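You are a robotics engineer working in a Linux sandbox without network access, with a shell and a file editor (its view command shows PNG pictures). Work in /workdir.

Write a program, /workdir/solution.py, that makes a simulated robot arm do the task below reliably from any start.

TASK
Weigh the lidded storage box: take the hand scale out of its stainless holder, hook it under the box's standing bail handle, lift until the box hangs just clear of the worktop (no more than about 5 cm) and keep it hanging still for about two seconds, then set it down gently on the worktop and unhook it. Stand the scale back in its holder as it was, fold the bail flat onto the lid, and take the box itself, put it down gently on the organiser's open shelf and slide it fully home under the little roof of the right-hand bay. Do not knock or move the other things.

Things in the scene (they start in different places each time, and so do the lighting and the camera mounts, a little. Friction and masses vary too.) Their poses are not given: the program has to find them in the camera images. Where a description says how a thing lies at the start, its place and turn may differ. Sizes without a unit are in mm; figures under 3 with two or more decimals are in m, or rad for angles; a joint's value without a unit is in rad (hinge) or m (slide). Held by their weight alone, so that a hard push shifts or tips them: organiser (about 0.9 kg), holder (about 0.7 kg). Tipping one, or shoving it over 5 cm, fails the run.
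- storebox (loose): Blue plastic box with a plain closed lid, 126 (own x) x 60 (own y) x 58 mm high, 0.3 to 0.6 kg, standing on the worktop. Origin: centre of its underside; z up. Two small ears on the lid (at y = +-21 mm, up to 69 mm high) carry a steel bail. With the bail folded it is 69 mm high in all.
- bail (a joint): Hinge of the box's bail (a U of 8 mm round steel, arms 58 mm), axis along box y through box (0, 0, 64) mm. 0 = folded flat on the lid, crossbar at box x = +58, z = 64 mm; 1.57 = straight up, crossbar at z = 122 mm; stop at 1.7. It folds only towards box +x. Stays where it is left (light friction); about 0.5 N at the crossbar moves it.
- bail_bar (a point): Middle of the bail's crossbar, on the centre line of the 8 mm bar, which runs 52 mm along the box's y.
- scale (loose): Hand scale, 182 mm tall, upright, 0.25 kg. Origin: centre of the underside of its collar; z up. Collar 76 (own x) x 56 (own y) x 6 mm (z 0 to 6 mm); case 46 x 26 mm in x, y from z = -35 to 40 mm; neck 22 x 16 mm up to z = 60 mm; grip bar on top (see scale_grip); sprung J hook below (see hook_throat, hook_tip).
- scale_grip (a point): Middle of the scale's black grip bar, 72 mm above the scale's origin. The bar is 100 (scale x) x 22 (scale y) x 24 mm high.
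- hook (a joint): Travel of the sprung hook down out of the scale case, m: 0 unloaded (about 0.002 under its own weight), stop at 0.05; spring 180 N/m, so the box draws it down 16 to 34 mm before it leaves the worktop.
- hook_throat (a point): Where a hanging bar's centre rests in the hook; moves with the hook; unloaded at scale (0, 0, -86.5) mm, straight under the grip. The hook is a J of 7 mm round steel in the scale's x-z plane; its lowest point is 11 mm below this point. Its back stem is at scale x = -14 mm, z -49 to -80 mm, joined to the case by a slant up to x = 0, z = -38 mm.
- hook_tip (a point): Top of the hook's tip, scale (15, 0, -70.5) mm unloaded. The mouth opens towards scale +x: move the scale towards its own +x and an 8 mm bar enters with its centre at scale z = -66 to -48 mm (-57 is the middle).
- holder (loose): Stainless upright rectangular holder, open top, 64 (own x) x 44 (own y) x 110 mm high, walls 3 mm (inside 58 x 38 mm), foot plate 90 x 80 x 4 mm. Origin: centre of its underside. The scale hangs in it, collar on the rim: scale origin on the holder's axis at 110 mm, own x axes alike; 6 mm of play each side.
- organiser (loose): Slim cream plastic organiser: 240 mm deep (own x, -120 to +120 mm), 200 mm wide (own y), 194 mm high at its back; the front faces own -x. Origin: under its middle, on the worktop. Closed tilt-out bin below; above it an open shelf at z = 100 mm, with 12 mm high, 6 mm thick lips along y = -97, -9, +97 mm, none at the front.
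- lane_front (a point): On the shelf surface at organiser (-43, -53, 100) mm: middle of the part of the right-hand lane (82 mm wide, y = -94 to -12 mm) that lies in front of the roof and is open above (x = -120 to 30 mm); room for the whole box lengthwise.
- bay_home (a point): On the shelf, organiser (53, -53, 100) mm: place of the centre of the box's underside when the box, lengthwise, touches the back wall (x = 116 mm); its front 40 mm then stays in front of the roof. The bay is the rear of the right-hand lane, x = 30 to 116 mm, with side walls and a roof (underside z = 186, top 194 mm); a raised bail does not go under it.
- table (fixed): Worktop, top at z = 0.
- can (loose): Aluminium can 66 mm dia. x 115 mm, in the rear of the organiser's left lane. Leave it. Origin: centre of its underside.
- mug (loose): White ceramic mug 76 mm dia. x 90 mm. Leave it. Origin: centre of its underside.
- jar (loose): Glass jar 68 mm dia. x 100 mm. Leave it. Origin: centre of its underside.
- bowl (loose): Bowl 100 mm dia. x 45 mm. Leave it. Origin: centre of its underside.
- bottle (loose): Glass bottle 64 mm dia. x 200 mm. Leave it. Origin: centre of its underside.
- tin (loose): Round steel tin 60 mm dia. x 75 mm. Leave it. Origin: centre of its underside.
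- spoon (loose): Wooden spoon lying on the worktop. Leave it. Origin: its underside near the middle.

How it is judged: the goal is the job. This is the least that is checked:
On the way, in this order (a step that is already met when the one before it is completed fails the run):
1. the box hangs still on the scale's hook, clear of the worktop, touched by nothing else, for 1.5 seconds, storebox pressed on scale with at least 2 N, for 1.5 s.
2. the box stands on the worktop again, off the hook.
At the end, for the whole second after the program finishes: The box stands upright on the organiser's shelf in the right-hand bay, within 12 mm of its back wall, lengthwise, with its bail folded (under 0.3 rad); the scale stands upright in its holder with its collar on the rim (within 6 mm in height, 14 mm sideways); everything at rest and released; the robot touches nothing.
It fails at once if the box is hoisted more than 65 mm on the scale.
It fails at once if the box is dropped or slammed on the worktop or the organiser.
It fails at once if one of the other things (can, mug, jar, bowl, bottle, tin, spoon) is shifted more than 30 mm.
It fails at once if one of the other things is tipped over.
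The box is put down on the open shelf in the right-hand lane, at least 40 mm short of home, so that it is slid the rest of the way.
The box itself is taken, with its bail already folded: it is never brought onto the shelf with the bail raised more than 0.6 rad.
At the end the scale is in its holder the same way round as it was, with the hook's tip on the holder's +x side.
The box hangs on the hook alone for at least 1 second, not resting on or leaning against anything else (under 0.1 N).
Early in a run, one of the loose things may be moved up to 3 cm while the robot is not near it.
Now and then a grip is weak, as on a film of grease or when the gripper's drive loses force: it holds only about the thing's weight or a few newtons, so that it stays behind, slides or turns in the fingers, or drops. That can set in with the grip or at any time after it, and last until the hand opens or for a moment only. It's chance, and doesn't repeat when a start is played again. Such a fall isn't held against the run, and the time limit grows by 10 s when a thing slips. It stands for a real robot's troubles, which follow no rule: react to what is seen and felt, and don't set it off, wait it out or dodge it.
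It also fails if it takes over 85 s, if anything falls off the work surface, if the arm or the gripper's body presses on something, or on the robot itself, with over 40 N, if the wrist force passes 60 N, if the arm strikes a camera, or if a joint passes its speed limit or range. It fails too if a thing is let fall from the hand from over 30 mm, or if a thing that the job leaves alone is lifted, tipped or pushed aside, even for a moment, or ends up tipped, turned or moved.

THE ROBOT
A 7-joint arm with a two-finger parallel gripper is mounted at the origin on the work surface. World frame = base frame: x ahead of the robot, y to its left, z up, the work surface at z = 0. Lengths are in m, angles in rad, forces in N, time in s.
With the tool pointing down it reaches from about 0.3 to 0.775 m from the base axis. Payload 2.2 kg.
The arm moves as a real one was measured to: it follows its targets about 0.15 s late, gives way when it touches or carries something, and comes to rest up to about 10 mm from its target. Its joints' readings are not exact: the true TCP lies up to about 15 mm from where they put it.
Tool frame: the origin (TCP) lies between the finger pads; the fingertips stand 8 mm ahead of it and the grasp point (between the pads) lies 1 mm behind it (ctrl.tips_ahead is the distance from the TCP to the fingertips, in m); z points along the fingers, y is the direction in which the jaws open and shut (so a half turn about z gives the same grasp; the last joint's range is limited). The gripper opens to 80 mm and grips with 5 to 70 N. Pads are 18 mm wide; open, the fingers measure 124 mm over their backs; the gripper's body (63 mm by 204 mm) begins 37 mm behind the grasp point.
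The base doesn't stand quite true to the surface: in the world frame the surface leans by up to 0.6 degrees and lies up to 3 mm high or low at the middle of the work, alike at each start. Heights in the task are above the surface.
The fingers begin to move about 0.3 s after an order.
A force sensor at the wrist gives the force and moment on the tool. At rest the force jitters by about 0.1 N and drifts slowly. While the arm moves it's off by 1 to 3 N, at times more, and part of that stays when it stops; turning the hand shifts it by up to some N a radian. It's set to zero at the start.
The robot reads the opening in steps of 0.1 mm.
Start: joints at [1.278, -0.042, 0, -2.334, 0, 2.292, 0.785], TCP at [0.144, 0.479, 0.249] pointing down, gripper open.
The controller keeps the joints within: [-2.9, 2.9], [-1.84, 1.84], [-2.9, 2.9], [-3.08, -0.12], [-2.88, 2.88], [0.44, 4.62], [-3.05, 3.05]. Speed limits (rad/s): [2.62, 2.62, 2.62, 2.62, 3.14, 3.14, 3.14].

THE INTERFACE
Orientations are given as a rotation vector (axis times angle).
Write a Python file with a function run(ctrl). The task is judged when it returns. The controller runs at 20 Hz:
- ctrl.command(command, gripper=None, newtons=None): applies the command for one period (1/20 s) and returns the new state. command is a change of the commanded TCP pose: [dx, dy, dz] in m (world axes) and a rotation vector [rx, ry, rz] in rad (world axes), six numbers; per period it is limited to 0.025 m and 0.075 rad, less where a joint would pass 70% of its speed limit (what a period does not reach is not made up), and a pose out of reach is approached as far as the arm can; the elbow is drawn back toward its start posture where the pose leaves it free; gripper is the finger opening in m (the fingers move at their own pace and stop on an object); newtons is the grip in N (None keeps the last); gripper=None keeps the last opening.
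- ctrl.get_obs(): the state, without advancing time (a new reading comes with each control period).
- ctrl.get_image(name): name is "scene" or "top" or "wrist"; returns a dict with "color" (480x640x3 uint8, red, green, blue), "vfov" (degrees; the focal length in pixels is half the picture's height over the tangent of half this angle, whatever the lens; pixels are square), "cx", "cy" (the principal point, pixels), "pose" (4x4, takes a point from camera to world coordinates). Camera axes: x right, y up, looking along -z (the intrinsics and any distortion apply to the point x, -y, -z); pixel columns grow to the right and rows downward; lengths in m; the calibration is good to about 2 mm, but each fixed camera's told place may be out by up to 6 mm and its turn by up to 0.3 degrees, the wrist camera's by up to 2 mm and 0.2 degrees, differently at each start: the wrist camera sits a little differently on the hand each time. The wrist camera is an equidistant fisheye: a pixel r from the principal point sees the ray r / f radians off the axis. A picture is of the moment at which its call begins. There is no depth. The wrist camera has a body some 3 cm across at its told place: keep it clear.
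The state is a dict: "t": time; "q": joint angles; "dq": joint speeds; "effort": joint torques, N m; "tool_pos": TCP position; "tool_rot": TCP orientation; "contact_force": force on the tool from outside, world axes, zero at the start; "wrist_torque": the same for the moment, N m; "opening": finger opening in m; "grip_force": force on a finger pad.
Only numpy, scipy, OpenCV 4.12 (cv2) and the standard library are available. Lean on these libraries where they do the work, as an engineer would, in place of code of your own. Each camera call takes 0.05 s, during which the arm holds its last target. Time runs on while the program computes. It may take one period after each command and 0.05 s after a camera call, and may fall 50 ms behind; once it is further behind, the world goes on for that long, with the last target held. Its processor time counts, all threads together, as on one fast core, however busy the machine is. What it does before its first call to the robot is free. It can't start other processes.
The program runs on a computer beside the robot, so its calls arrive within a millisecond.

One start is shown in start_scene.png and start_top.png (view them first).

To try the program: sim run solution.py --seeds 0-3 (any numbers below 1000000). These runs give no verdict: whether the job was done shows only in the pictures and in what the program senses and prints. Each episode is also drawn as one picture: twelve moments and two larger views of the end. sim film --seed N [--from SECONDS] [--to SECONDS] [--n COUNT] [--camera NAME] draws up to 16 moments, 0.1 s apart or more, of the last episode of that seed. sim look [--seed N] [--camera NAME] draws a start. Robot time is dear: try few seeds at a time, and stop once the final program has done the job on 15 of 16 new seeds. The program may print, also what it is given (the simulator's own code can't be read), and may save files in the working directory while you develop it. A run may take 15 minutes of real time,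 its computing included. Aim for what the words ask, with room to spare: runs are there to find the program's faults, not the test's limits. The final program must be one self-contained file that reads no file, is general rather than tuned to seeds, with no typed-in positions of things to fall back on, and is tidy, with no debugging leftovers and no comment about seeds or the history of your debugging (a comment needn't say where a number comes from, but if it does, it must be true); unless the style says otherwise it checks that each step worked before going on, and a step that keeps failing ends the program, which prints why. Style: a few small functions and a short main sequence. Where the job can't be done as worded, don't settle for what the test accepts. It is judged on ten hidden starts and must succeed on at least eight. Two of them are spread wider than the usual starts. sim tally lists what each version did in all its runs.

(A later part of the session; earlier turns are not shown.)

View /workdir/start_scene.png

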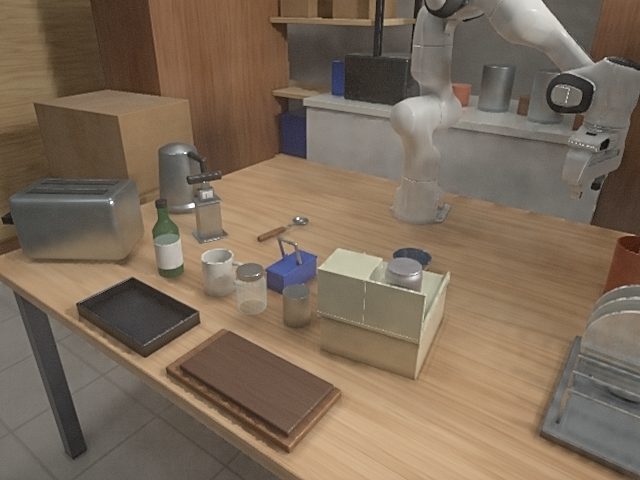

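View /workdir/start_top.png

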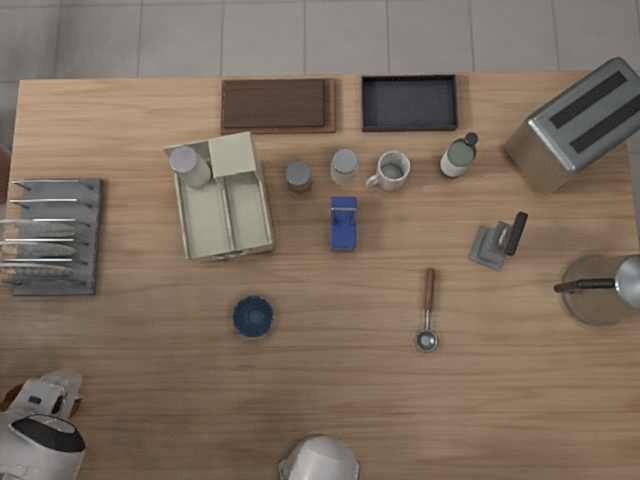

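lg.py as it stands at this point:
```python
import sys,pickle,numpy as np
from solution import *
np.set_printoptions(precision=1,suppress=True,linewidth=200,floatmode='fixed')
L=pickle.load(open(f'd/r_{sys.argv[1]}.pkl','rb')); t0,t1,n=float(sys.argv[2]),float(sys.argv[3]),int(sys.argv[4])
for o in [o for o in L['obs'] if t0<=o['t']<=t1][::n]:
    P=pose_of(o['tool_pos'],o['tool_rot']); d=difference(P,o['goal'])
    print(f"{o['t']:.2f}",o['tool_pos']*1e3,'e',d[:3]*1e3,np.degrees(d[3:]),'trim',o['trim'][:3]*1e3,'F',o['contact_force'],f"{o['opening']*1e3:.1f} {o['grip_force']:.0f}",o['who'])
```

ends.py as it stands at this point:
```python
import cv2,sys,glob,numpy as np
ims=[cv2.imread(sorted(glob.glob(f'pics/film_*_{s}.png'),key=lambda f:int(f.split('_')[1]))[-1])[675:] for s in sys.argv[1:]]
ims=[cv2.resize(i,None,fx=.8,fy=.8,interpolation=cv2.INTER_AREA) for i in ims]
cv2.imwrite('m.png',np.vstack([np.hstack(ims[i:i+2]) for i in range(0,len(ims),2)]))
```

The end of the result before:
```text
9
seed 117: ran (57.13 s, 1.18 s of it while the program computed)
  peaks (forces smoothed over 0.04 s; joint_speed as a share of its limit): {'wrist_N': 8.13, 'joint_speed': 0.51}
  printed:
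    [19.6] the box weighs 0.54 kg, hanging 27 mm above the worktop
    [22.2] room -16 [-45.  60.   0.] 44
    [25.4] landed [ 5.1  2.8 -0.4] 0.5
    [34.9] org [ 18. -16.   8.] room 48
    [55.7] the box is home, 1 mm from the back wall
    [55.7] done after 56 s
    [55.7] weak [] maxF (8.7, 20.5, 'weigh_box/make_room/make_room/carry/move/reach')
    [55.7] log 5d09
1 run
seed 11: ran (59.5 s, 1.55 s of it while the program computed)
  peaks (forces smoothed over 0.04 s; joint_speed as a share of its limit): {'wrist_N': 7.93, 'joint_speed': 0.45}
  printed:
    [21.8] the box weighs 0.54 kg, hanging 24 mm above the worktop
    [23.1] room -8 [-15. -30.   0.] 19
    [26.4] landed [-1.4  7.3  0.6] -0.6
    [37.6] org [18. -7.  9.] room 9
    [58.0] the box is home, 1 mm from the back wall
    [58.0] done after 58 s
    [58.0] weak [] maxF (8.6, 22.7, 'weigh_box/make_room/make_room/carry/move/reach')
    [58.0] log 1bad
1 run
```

```bash
cd /workdir && python3 lg.py 1bad 21.6 26.4 3 | cut -c1-150; sim film --seed 11 --from 21.5 --to 26 --n 12 --camera wrist
```

```text
21.60 [440.0  63.4 335.2] e [ 0.0 -0.4 -0.8] [ 0.2 -0.0  0.2] trim [-0.7 -1.2 10.5] F [-0.3 -0.1 -7.5] 21.7 50 weigh_box/hang_box/wait
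21.75 [440.0  63.5 335.2] e [ 0.0 -0.4 -0.8] [ 0.2 -0.0  0.2] trim [-0.7 -1.2 10.5] F [-0.3  0.1 -7.6] 21.7 50 weigh_box/hang_box/wait
22.03 [440.0  63.5 335.2] e [ 0.4  1.5 -0.8] [0.3 0.0 0.2] trim [-0.7 -1.1 10.8] F [-0.3  0.3 -7.7] 21.7 50 weigh_box/make_room/make_room/carry/move/r
22.18 [439.7  61.9 335.5] e [ 1.2  4.6 -0.5] [-0.1  0.0  0.4] trim [-0.6 -1.1 11.1] F [-0.4  0.1 -7.2] 21.7 50 weigh_box/make_room/make_room/carry/mov
22.33 [439.3  57.9 336.6] e [2.3 7.0 0.5] [-0.3  0.0  0.2] trim [-0.7 -1.1 11.2] F [-0.3  0.6 -7.7] 21.7 50 weigh_box/make_room/make_room/carry/move/r
22.48 [438.4  51.8 337.1] e [2.9 7.8 1.1] [-0.4  0.0 -0.3] trim [-1.0 -1.3 11.0] F [-0.2  0.2 -8.2] 21.7 50 weigh_box/make_room/make_room/carry/move/r
22.63 [436.2  45.1 336.5] e [2.2 7.5 0.5] [-0.3  0.1 -0.6] trim [-1.3 -1.5 10.8] F [-0.3 -0.4 -7.9] 21.7 50 weigh_box/make_room/make_room/carry/move/r
22.78 [433.9  39.0 335.9] e [ 1.0  6.0 -0.1] [-0.2  0.2 -0.5] trim [-1.4 -1.8 10.7] F [-0.3 -0.2 -7.5] 21.7 50 weigh_box/make_room/make_room/carry/mov
22.93 [432.4  34.1 335.7] e [-0.0  3.0 -0.4] [-0.1  0.2 -0.4] trim [-1.3 -2.2 10.8] F [-0.3  0.0 -7.1] 21.7 50 weigh_box/make_room/make_room/carry/mov
23.08 [432.0  31.8 335.9] e [-0.4  0.7 -0.2] [-0.1  0.2 -0.3] trim [-1.1 -2.5 10.9] F [-0.1 -0.3 -7.4] 21.7 50 weigh_box/make_room/make_room/settle
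23.23 [432.0  31.5 335.9] e [-0.4  0.3  0.6] [-0.1  0.2 -0.1] trim [-1.0 -2.6 11.0] F [-0.1 -0.0 -7.6] 21.7 50 weigh_box/unhook/unhook/carry/move/reac
23.38 [431.5  31.4 335.1] e [-1.0  0.2  3.2] [-0.1  0.3 -0.0] trim [-0.8 -2.7 11.0] F [ 0.2  0.0 -7.5] 21.7 50 weigh_box/unhook/unhook/carry/move/reac
23.53 [430.2  31.0 332.0] e [-2.3 -0.1  5.7] [-0.1  0.4  0.0] trim [-0.3 -2.8 11.0] F [-0.0  1.0 -7.8] 21.7 50 weigh_box/unhook/unhook/carry/move/reac
23.68 [429.4  30.7 326.9] e [-3.1 -0.5  7.4] [-0.0  0.3  0.0] trim [ 0.3 -2.7 10.9] F [-1.1  0.0 -7.1] 21.7 50 weigh_box/unhook/unhook/carry/move/reac
23.83 [429.5  30.5 320.0] e [-3.0 -0.7  7.9] [-0.0  0.1  0.0] trim [ 1.0 -2.6 10.8] F [-0.7  0.6 -7.5] 21.7 50 weigh_box/unhook/unhook/carry/move/reac
23.98 [430.3  30.5 312.3] e [-2.1 -0.6  7.4] [-0.0  0.0  0.0] trim [ 1.6 -2.5 10.7] F [-0.4  0.1 -7.3] 21.7 50 weigh_box/unhook/unhook/carry/move/reac
24.13 [431.2  30.6 305.8] e [-1.3 -0.5  6.9] [-0.0  0.0  0.0] trim [ 2.0 -2.3 10.6] F [-0.5  0.8 -6.2] 21.7 50 weigh_box/unhook/unhook/carry/move/reac
24.28 [431.5  30.7 301.0] e [-1.0 -0.5  6.3] [-0.0  0.0  0.0] trim [ 2.3 -2.2 10.3] F [-1.2  0.2 -5.6] 21.7 50 weigh_box/unhook/unhook/carry/move/reac
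24.43 [431.6  30.7 297.5] e [-0.8 -0.4  4.5] [-0.0  0.0  0.0] trim [ 2.6 -2.1  9.6] F [-0.8  1.1 -4.2] 21.7 50 weigh_box/unhook/unhook/carry/move/reac
24.63 [432.1  30.8 295.6] e [-0.4 -0.4  7.2] [-0.0  0.0  0.0] trim [ 2.8 -1.9  8.8] F [-1.3  1.0 -4.0] 21.7 50 weigh_box/unhook/unhook/carry/move/reac
24.78 [432.2  30.8 290.6] e [-0.2 -0.3 12.8] [-0.0 -0.2  0.0] trim [ 2.9 -1.8  8.1] F [-0.8  0.7 -1.8] 21.7 50 weigh_box/unhook/unhook/carry/move/reac
24.93 [432.6  30.8 280.6] e [ 0.1 -0.4 14.2] [-0.0 -0.5  0.0] trim [ 2.9 -1.8  7.8] F [-0.4 -0.4 -2.0] 21.7 50 weigh_box/unhook/unhook/carry/move/reac
25.08 [433.2  30.8 269.5] e [ 0.7 -0.3 10.3] [-0.0 -0.5  0.0] trim [ 2.9 -1.7  7.3] F [-0.6  0.1 -3.3] 21.7 50 weigh_box/unhook/unhook/carry/move/reac
25.23 [433.3  30.8 261.8] e [ 0.8 -0.3  3.3] [-0.0 -0.2  0.0] trim [ 2.7 -1.6  6.6] F [-0.2 -0.1 -2.3] 21.7 50 weigh_box/unhook/unhook/settle
25.38 [433.3  30.8 260.2] e [ 0.8 -0.3  1.6] [-0.1 -0.1  0.0] trim [ 2.4 -1.5  5.9] F [-0.5 -0.1 -2.4] 21.7 50 weigh_box/unhook/unhook/settle
25.53 [433.2  30.8 260.0] e [5.2 0.7 1.5] [-0.1 -0.1  0.0] trim [ 2.1 -1.4  5.3] F [-0.5 -0.3 -1.8] 21.7 50 weigh_box/unhook/unhook/carry/move/reach
25.68 [429.2  29.6 258.2] e [12.1  2.2 -0.4] [-0.1  0.1 -0.0] trim [ 1.8 -1.3  5.1] F [ 0.1  1.3 -2.5] 21.7 50 weigh_box/unhook/unhook/carry/move/reac
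25.83 [418.6  27.0 257.4] e [15.0  2.8 -1.1] [-0.0  0.1  0.0] trim [ 1.6 -1.3  5.2] F [-0.4  0.8 -3.1] 21.7 50 weigh_box/unhook/unhook/carry/move/reac
25.98 [405.2  24.4 258.6] e [13.7  3.1  0.1] [ 0.1 -0.1  0.0] trim [ 1.5 -1.3  5.3] F [-1.5 -0.4 -2.2] 21.7 50 weigh_box/unhook/unhook/carry/move/reac
26.13 [393.7  22.0 260.3] e [9.3 2.5 1.8] [ 0.1 -0.6  0.0] trim [ 1.2 -1.3  5.2] F [-0.7  0.2 -2.1] 21.7 50 weigh_box/unhook/unhook/carry/move/reach
26.28 [387.1  20.5 260.8] e [3.3 1.1 2.2] [ 0.2 -0.7 -0.0] trim [ 1.1 -1.4  5.1] F [-1.1 -0.6 -2.4] 21.7 50 weigh_box/unhook/unhook/wait
picture: /workdir/pics/part_0_11.png
```

View /workdir/pics/part_0_11.png

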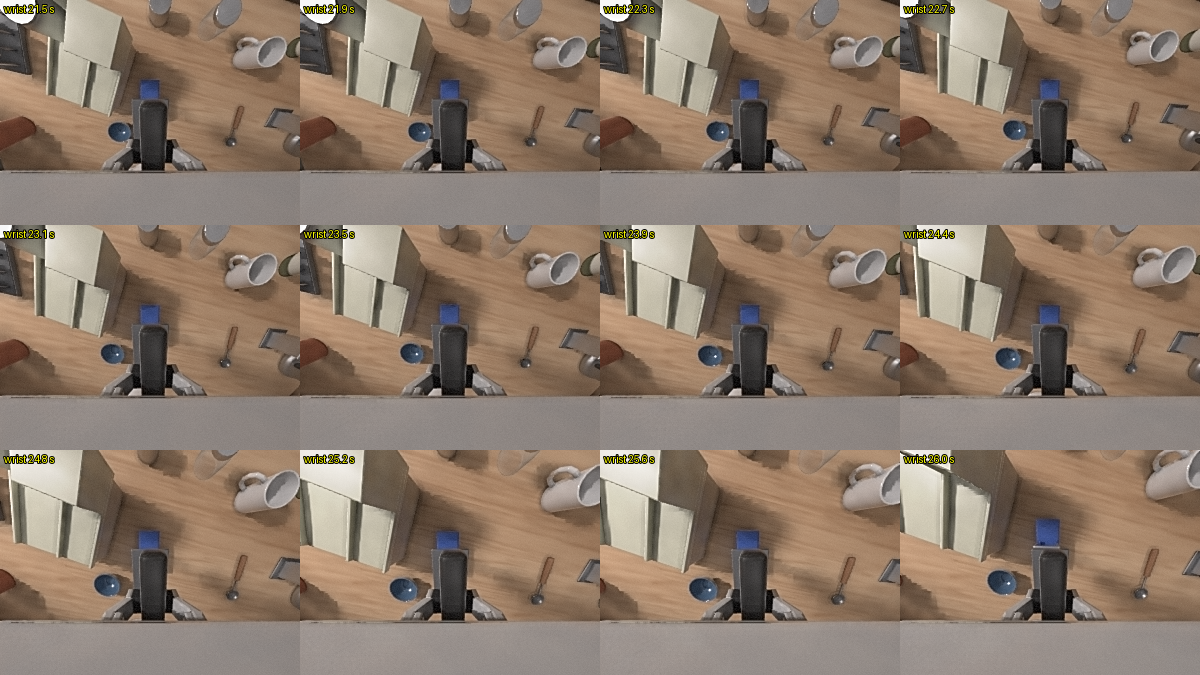

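```bash
cd /workdir && md5sum solution.py; sim run solution.py --seeds 120-123 | grep -v drawn; sim run solution.py --seeds 124-127 | grep -v drawn; python3 ends.py 120 121 122 123 124 125 126 127
```

View /workdir/m.png

```text
7de73b8d246dd766f09ca781cb3e591e  solution.py
seed 120: ran (58.92 s, 1.12 s of it while the program computed)
  peaks (forces smoothed over 0.04 s; joint_speed as a share of its limit): {'wrist_N': 11.6, 'joint_speed': 0.32}
  printed:
    the box weighs 0.59 kg, hanging 21 mm above the worktop
    the box is home, 1 mm from the back wall
    done after 58 s
seed 121: ran (55.18 s, 0.98 s of it while the program computed)
  peaks (forces smoothed over 0.04 s; joint_speed as a share of its limit): {'wrist_N': 9.83, 'joint_speed': 0.54}
  printed:
    the box weighs 0.36 kg, hanging 29 mm above the worktop
    the box is home, 1 mm from the back wall
    done after 54 s
seed 122: ran (60.78 s, 1.33 s of it while the program computed)
  peaks (forces smoothed over 0.04 s; joint_speed as a share of its limit): {'wrist_N': 8.69, 'joint_speed': 0.45}
  printed:
    the box weighs 0.42 kg, hanging 31 mm above the worktop
    shelve_box: the fingers did not close flat and firmly
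    the box is home, 1 mm from the back wall
    done after 59 s
seed 123: ran (61.3 s, 1.6 s of it while the program computed)
  peaks (forces smoothed over 0.04 s; joint_speed as a share of its limit): {'wrist_N': 7.75, 'joint_speed': 0.45}
  printed:
    the box weighs 0.53 kg, hanging 21 mm above the worktop
    shelve_box: the grip has gone weak
    the box is home, 1 mm from the back wall
    done after 60 s
4 run
seed 124: ran (59.36 s, 1.26 s of it while the program computed)
  peaks (forces smoothed over 0.04 s; joint_speed as a share of its limit): {'wrist_N': 7.56, 'joint_speed': 0.4}
  printed:
    the box weighs 0.39 kg, hanging 22 mm above the worktop
    the box is home, 1 mm from the back wall
    done after 58 s
seed 125: ran (56.13 s, 1.33 s of it while the program computed)
  peaks (forces smoothed over 0.04 s; joint_speed as a share of its limit): {'wrist_N': 9.58, 'joint_speed': 0.62}
  printed:
    the box weighs 0.37 kg, hanging 34 mm above the worktop
    the box is home, 1 mm from the back wall
    done after 55 s
seed 126: ran (55.73 s, 1.03 s of it while the program computed)
  peaks (forces smoothed over 0.04 s; joint_speed as a share of its limit): {'wrist_N': 10.9, 'joint_speed': 0.33}
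  printed:
    the box weighs 0.54 kg, hanging 20 mm above the worktop
    the box is home, 1 mm from the back wall
    done after 54 s
seed 127: ran (55.53 s, 0.98 s of it while the program computed)
  peaks (forces smoothed over 0.04 s; joint_speed as a share of its limit): {'wrist_N': 8.95, 'joint_speed': 0.39}
  printed:
    the box weighs 0.45 kg, hanging 22 mm above the worktop
    the box is home, 1 mm from the back wall
    done after 54 s
4 run
```

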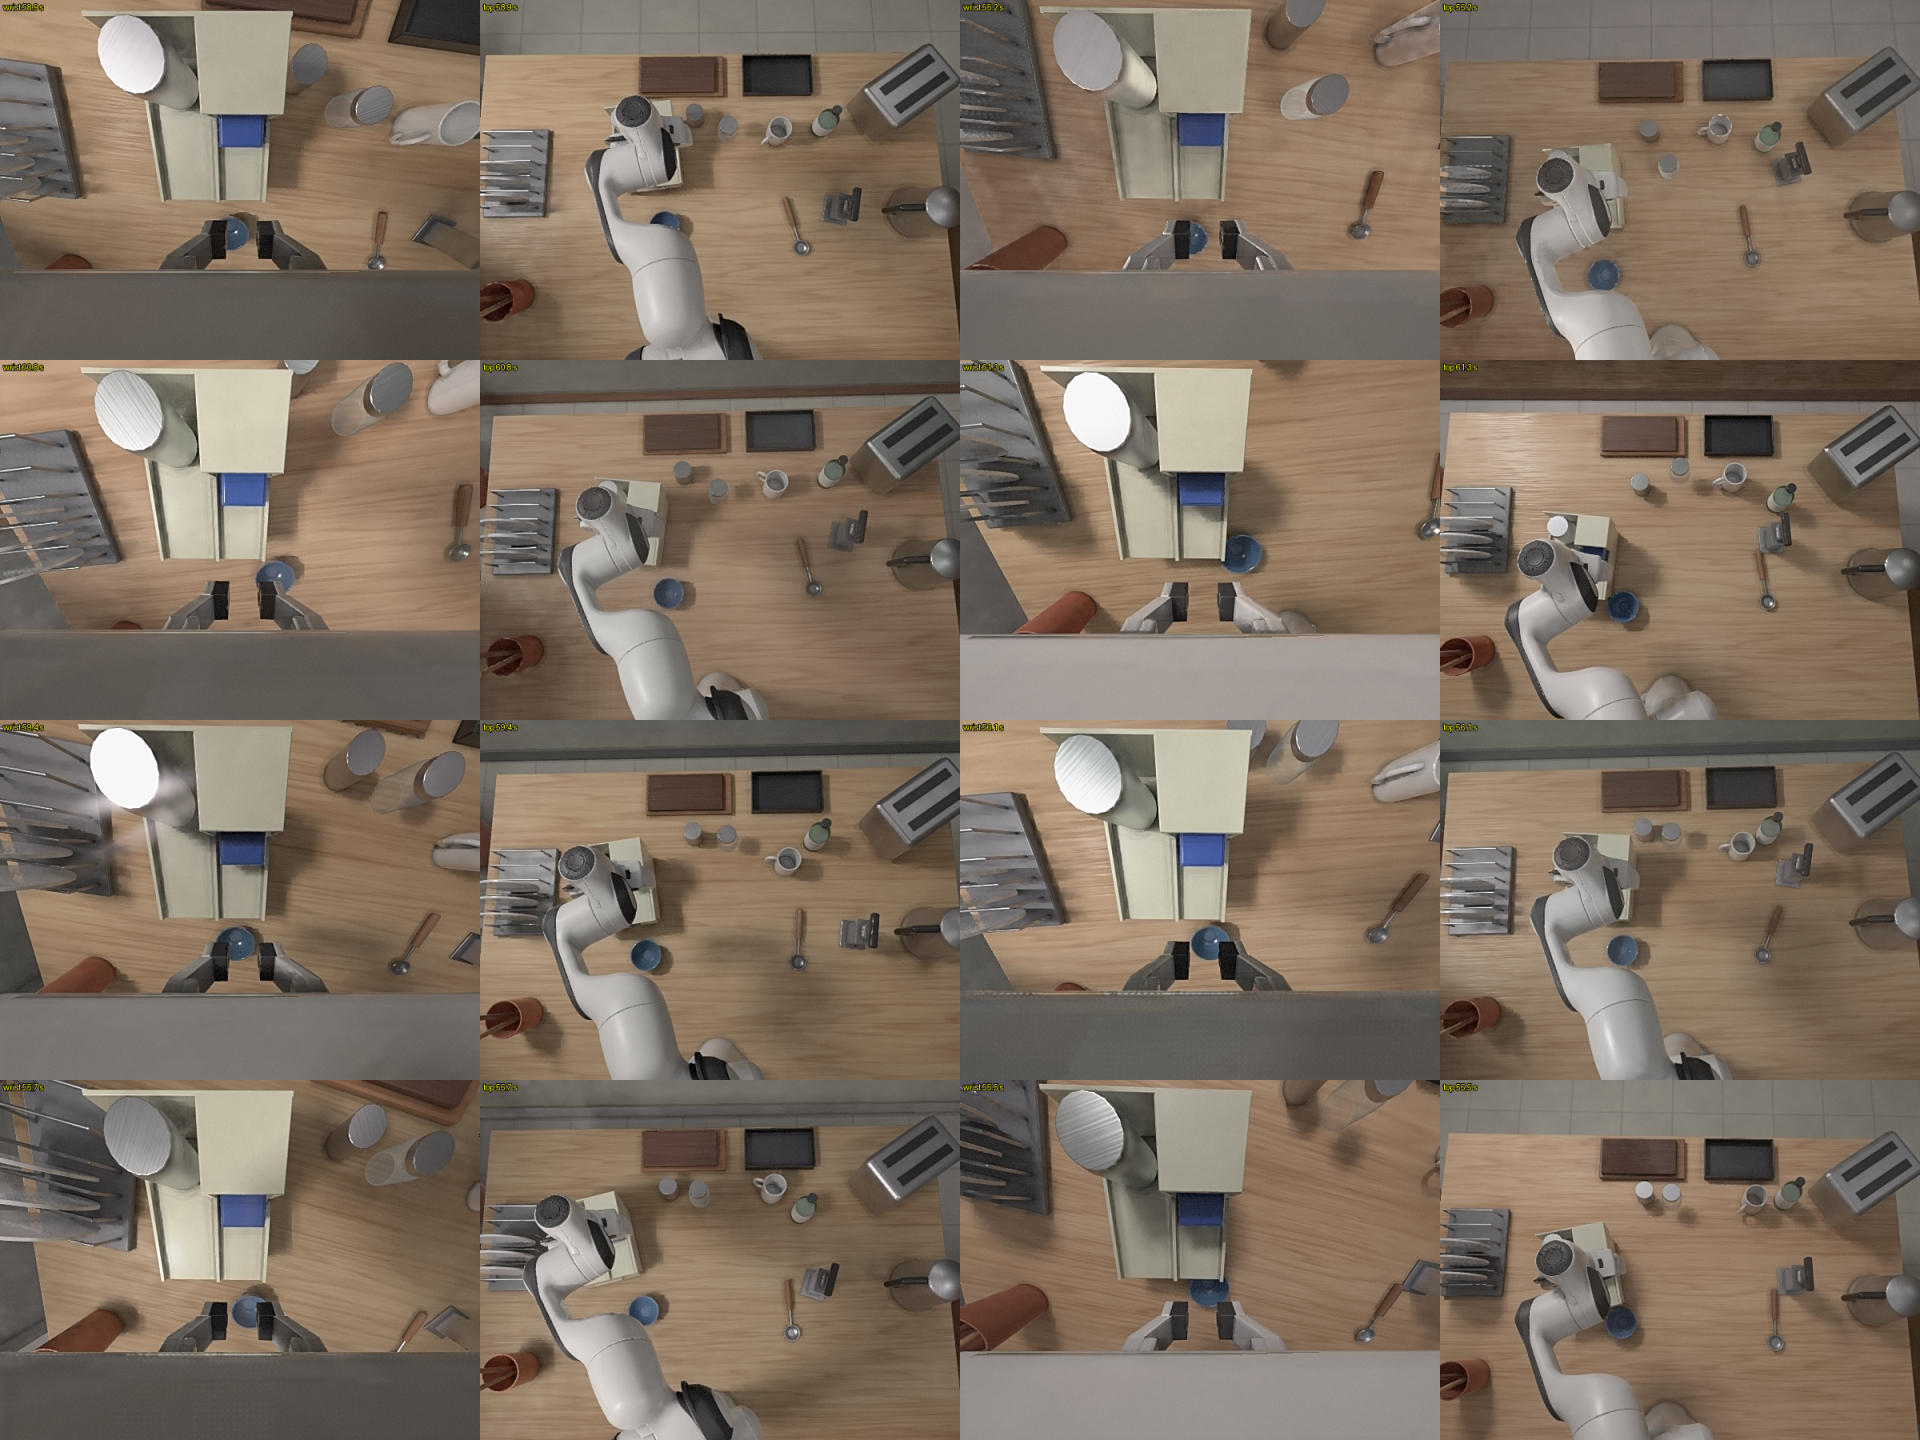

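```bash
cd /workdir && sim run solution.py --seeds 128-131 | grep -v drawn; sim run solution.py --seeds 132-135 | grep -v drawn; python3 ends.py 128 129 130 131 132 133 134 135
```

View /workdir/m.png

```text
seed 128: ran (63.29 s, 1.44 s of it while the program computed)
  peaks (forces smoothed over 0.04 s; joint_speed as a share of its limit): {'wrist_N': 9.75, 'joint_speed': 0.45}
  printed:
    the box weighs 0.57 kg, hanging 21 mm above the worktop
    shelve_box: the grip has gone weak
    the box is home, 1 mm from the back wall
    done after 62 s
seed 129: ran (55.92 s, 0.87 s of it while the program computed)
  peaks (forces smoothed over 0.04 s; joint_speed as a share of its limit): {'wrist_N': 10.03, 'joint_speed': 0.53}
  printed:
    the box weighs 0.58 kg, hanging 15 mm above the worktop
    the box is home, 0 mm from the back wall
    done after 55 s
seed 130: ran (65.15 s, 1.25 s of it while the program computed)
  peaks (forces smoothed over 0.04 s; joint_speed as a share of its limit): {'wrist_N': 7.77, 'joint_speed': 0.48}
  printed:
    weigh_box: the grip has gone weak
    the box weighs 0.46 kg, hanging 18 mm above the worktop
    shelve_box: the grip has gone weak
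    the box is home, 1 mm from the back wall
    done after 64 s
seed 131: ran (55.24 s, 1.34 s of it while the program computed)
  peaks (forces smoothed over 0.04 s; joint_speed as a share of its limit): {'wrist_N': 7.67, 'joint_speed': 0.35}
  printed:
    the box weighs 0.39 kg, hanging 30 mm above the worktop
    the box is home, 1 mm from the back wall
    done after 54 s
4 run
seed 132: ran (54.03 s, 0.68 s of it while the program computed)
  peaks (forces smoothed over 0.04 s; joint_speed as a share of its limit): {'wrist_N': 10.01, 'joint_speed': 0.54}
  printed:
    the box weighs 0.60 kg, hanging 20 mm above the worktop
    the box is home, 1 mm from the back wall
    done after 53 s
seed 133: ran (69.17 s, 1.22 s of it while the program computed)
  peaks (forces smoothed over 0.04 s; joint_speed as a share of its limit): {'wrist_N': 8.61, 'joint_speed': 0.32}
  printed:
    weigh_box: the grip has gone weak
    the box weighs 0.60 kg, hanging 18 mm above the worktop
    the box is home, 1 mm from the back wall
    done after 68 s
seed 134: ran (55.93 s, 0.98 s of it while the program computed)
  peaks (forces smoothed over 0.04 s; joint_speed as a share of its limit): {'wrist_N': 11.84, 'joint_speed': 0.4}
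  printed:
    the box weighs 0.60 kg, hanging 20 mm above the worktop
    the box is home, 1 mm from the back wall
    done after 55 s
seed 135: ran (57.42 s, 1.22 s of it while the program computed)
  peaks (forces smoothed over 0.04 s; joint_speed as a share of its limit): {'wrist_N': 8.44, 'joint_speed': 0.4}
  printed:
    the box weighs 0.53 kg, hanging 27 mm above the worktop
    the box is home, 1 mm from the back wall
    done after 56 s
4 run
```

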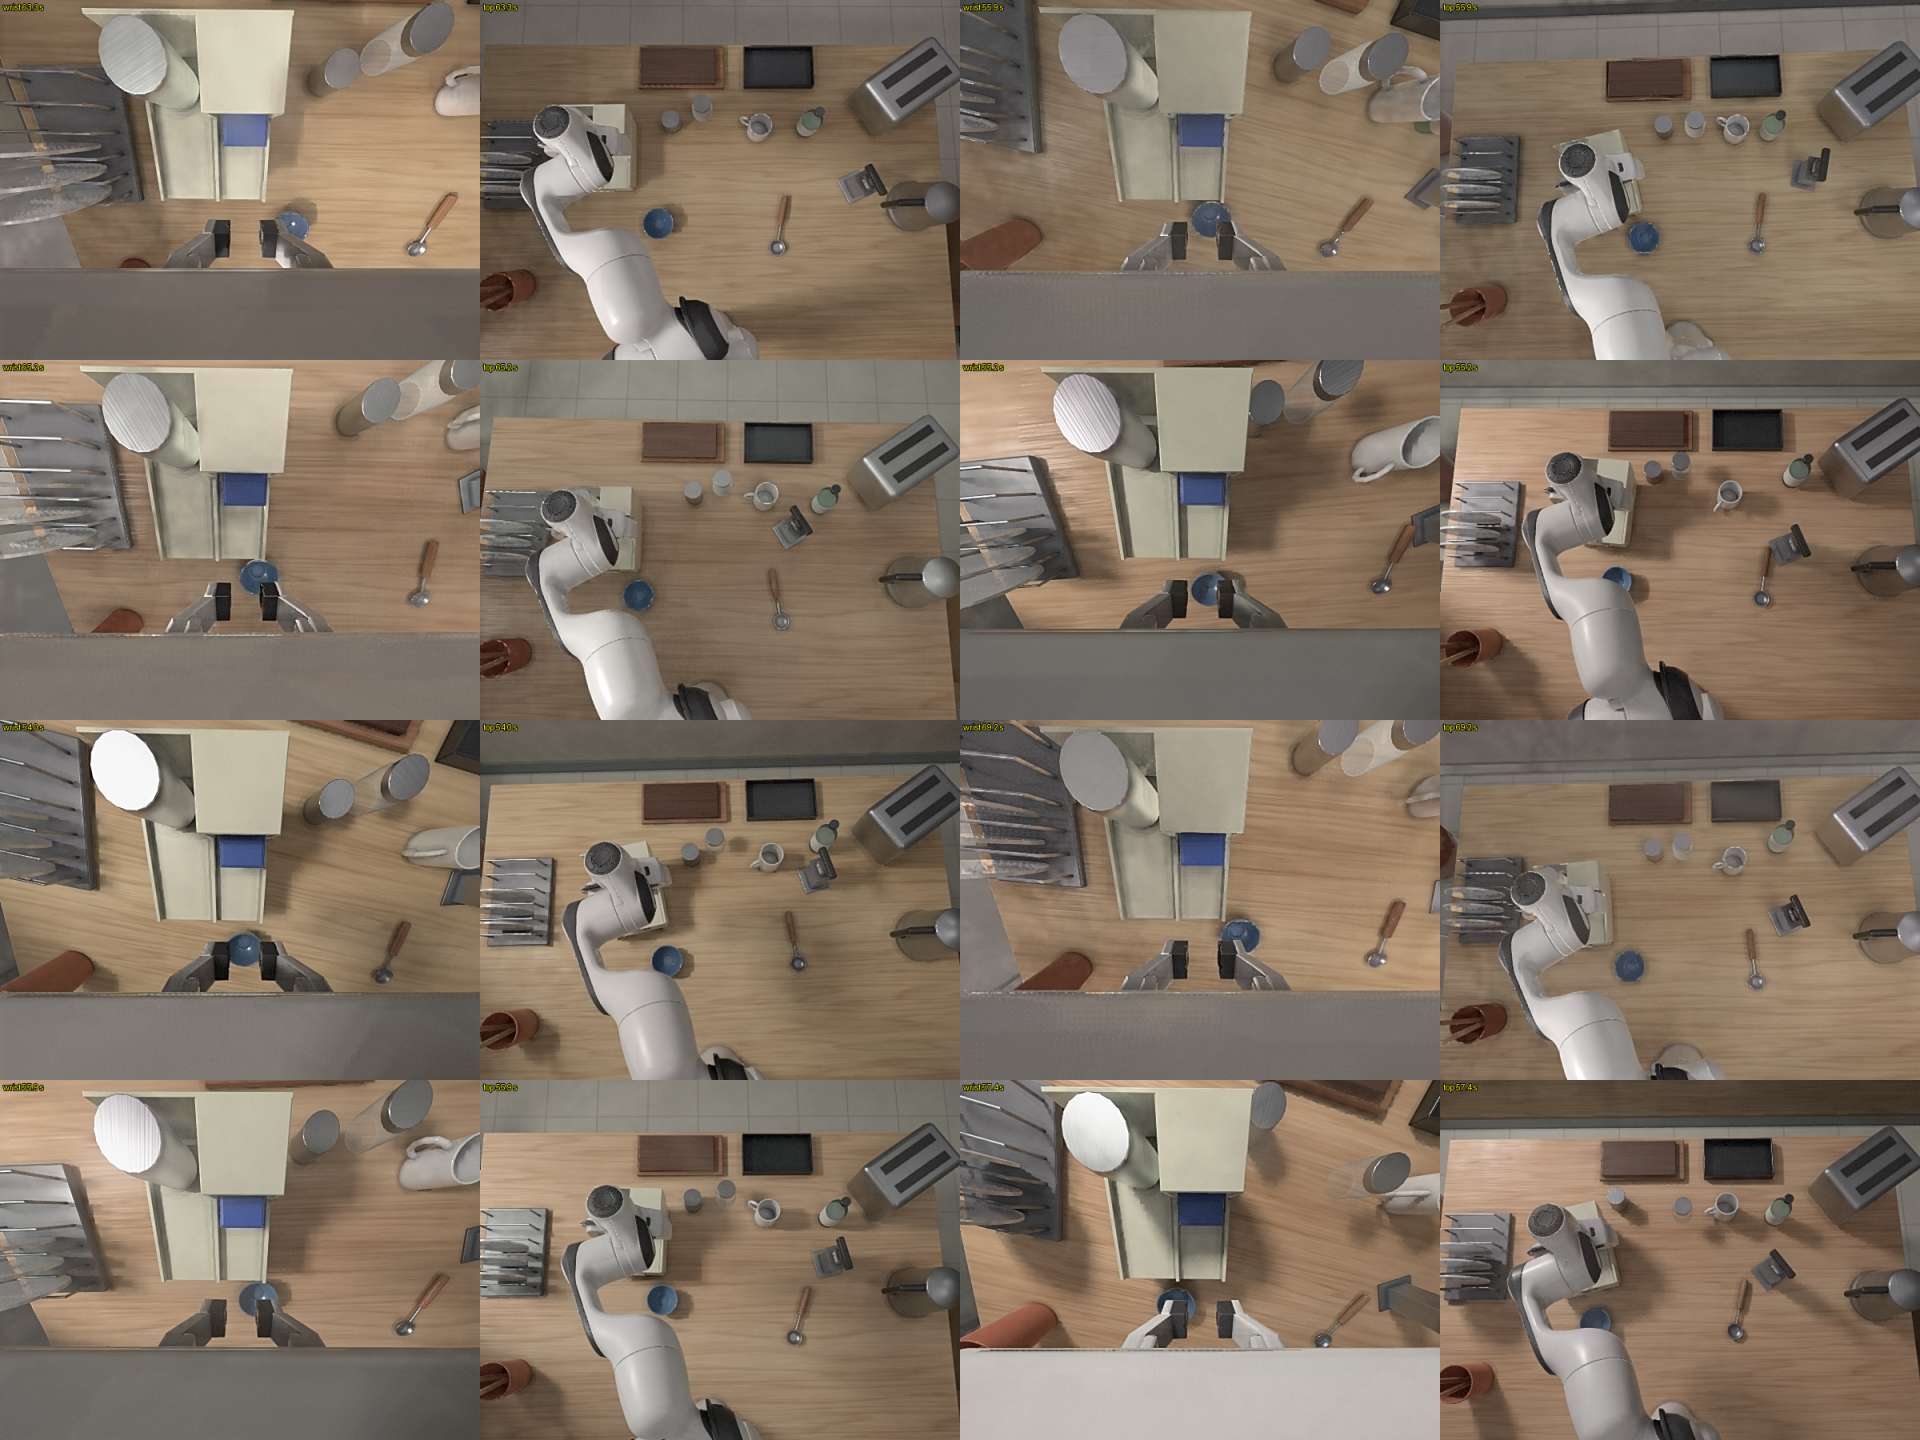

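```bash
cd /workdir && md5sum solution.py; sim tally; grep -n "seed\|dbg\|open(" solution.py | grep -v "arm.open\|self.open\|def open"; wc -l solution.py; sim film --seed 133 --from 6 --to 21 --n 16 --camera scene
```

```text
7de73b8d246dd766f09ca781cb3e591e  solution.py
versions 1-9: 45 runs
version 10, dev.py: 1 runs, on seeds 5; peak wrist force 9 N, highest fall 0 mm, largest shift of a thing to be left alone 0 mm
version 11, dev.py: 1 runs, on seeds 8; peak wrist force 15 N, highest fall 9 mm, largest shift of a thing to be left alone 0 mm
version 12, dev.py: 1 runs, on seeds 5; peak wrist force 12 N, highest fall 111 mm, largest shift of a thing to be left alone 0 mm
version 13, dev.py: 8 runs, on seeds 12-19; peak wrist force 14 N, highest fall 0 mm, largest shift of a thing to be left alone 0 mm
version 14, solution.py: 4 runs, on seeds 100-103; peak wrist force 10 N, highest fall 0 mm, largest shift of a thing to be left alone 0 mm
version 15, p2.py: 2 runs, on seeds 100,117; peak wrist force 0 N, highest fall 0 mm, largest shift of a thing to be left alone 0 mm
version 16, dev.py: 1 runs, on seeds 103; peak wrist force 9 N, highest fall 0 mm, largest shift of a thing to be left alone 0 mm
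version 17, dev2.py: 1 runs, on seeds 100; peak wrist force 8 N, highest fall 0 mm, largest shift of a thing to be left alone 0 mm
version 18, dev.py: 1 runs, on seeds 103; peak wrist force 16 N, highest fall 0 mm, largest shift of a thing to be left alone 0 mm
version 19, solution.py: 8 runs, on seeds 110-117; peak wrist force 41 N, highest fall 0 mm, largest shift of a thing to be left alone 0 mm
version 20, dev.py: 2 runs, on seeds 11,117; peak wrist force 8 N, highest fall 0 mm, largest shift of a thing to be left alone 0 mm
version 21, solution.py as it stands: 16 runs, on seeds 120-135; peak wrist force 12 N, highest fall 0 mm, largest shift of a thing to be left alone 0 mm
869 solution.py
picture: /workdir/pics/part_1_133.png
```

View /workdir/pics/part_1_133.png

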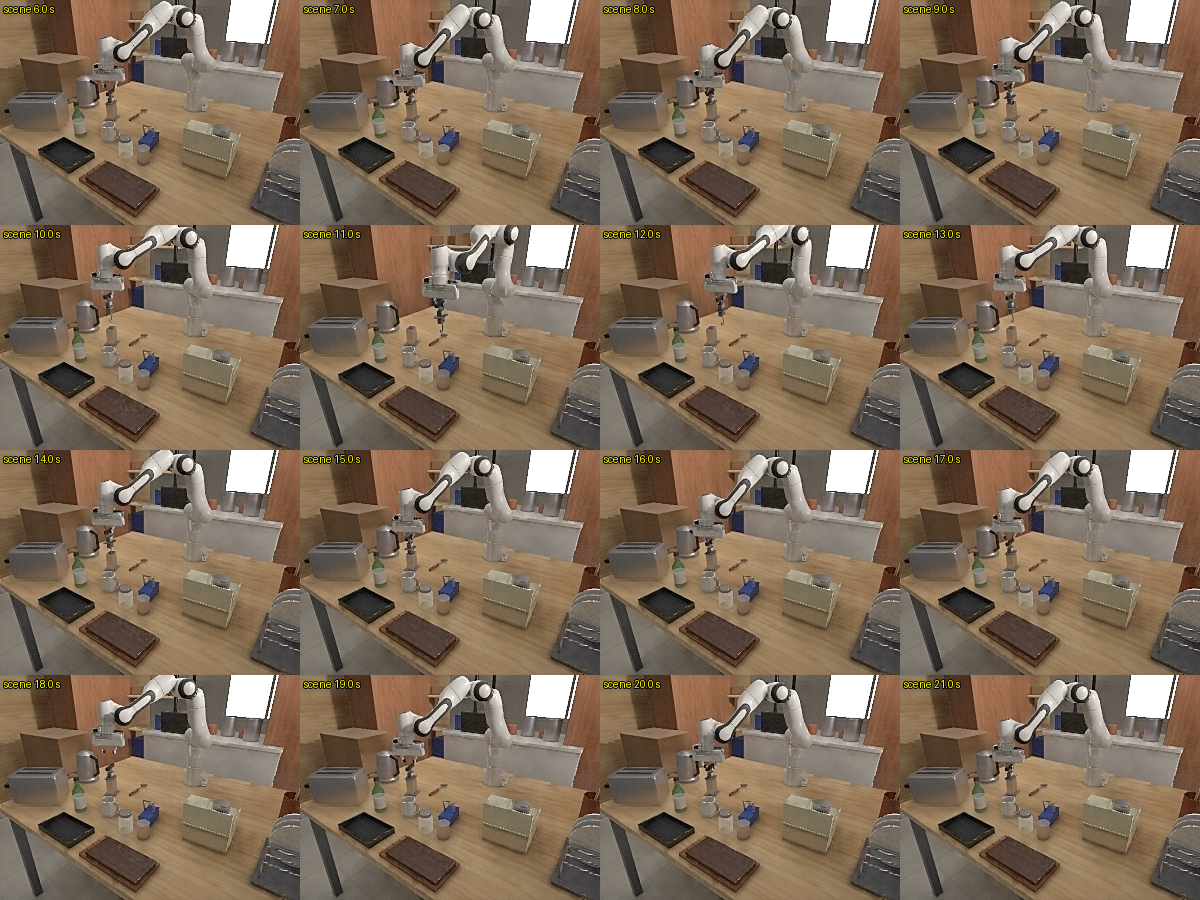

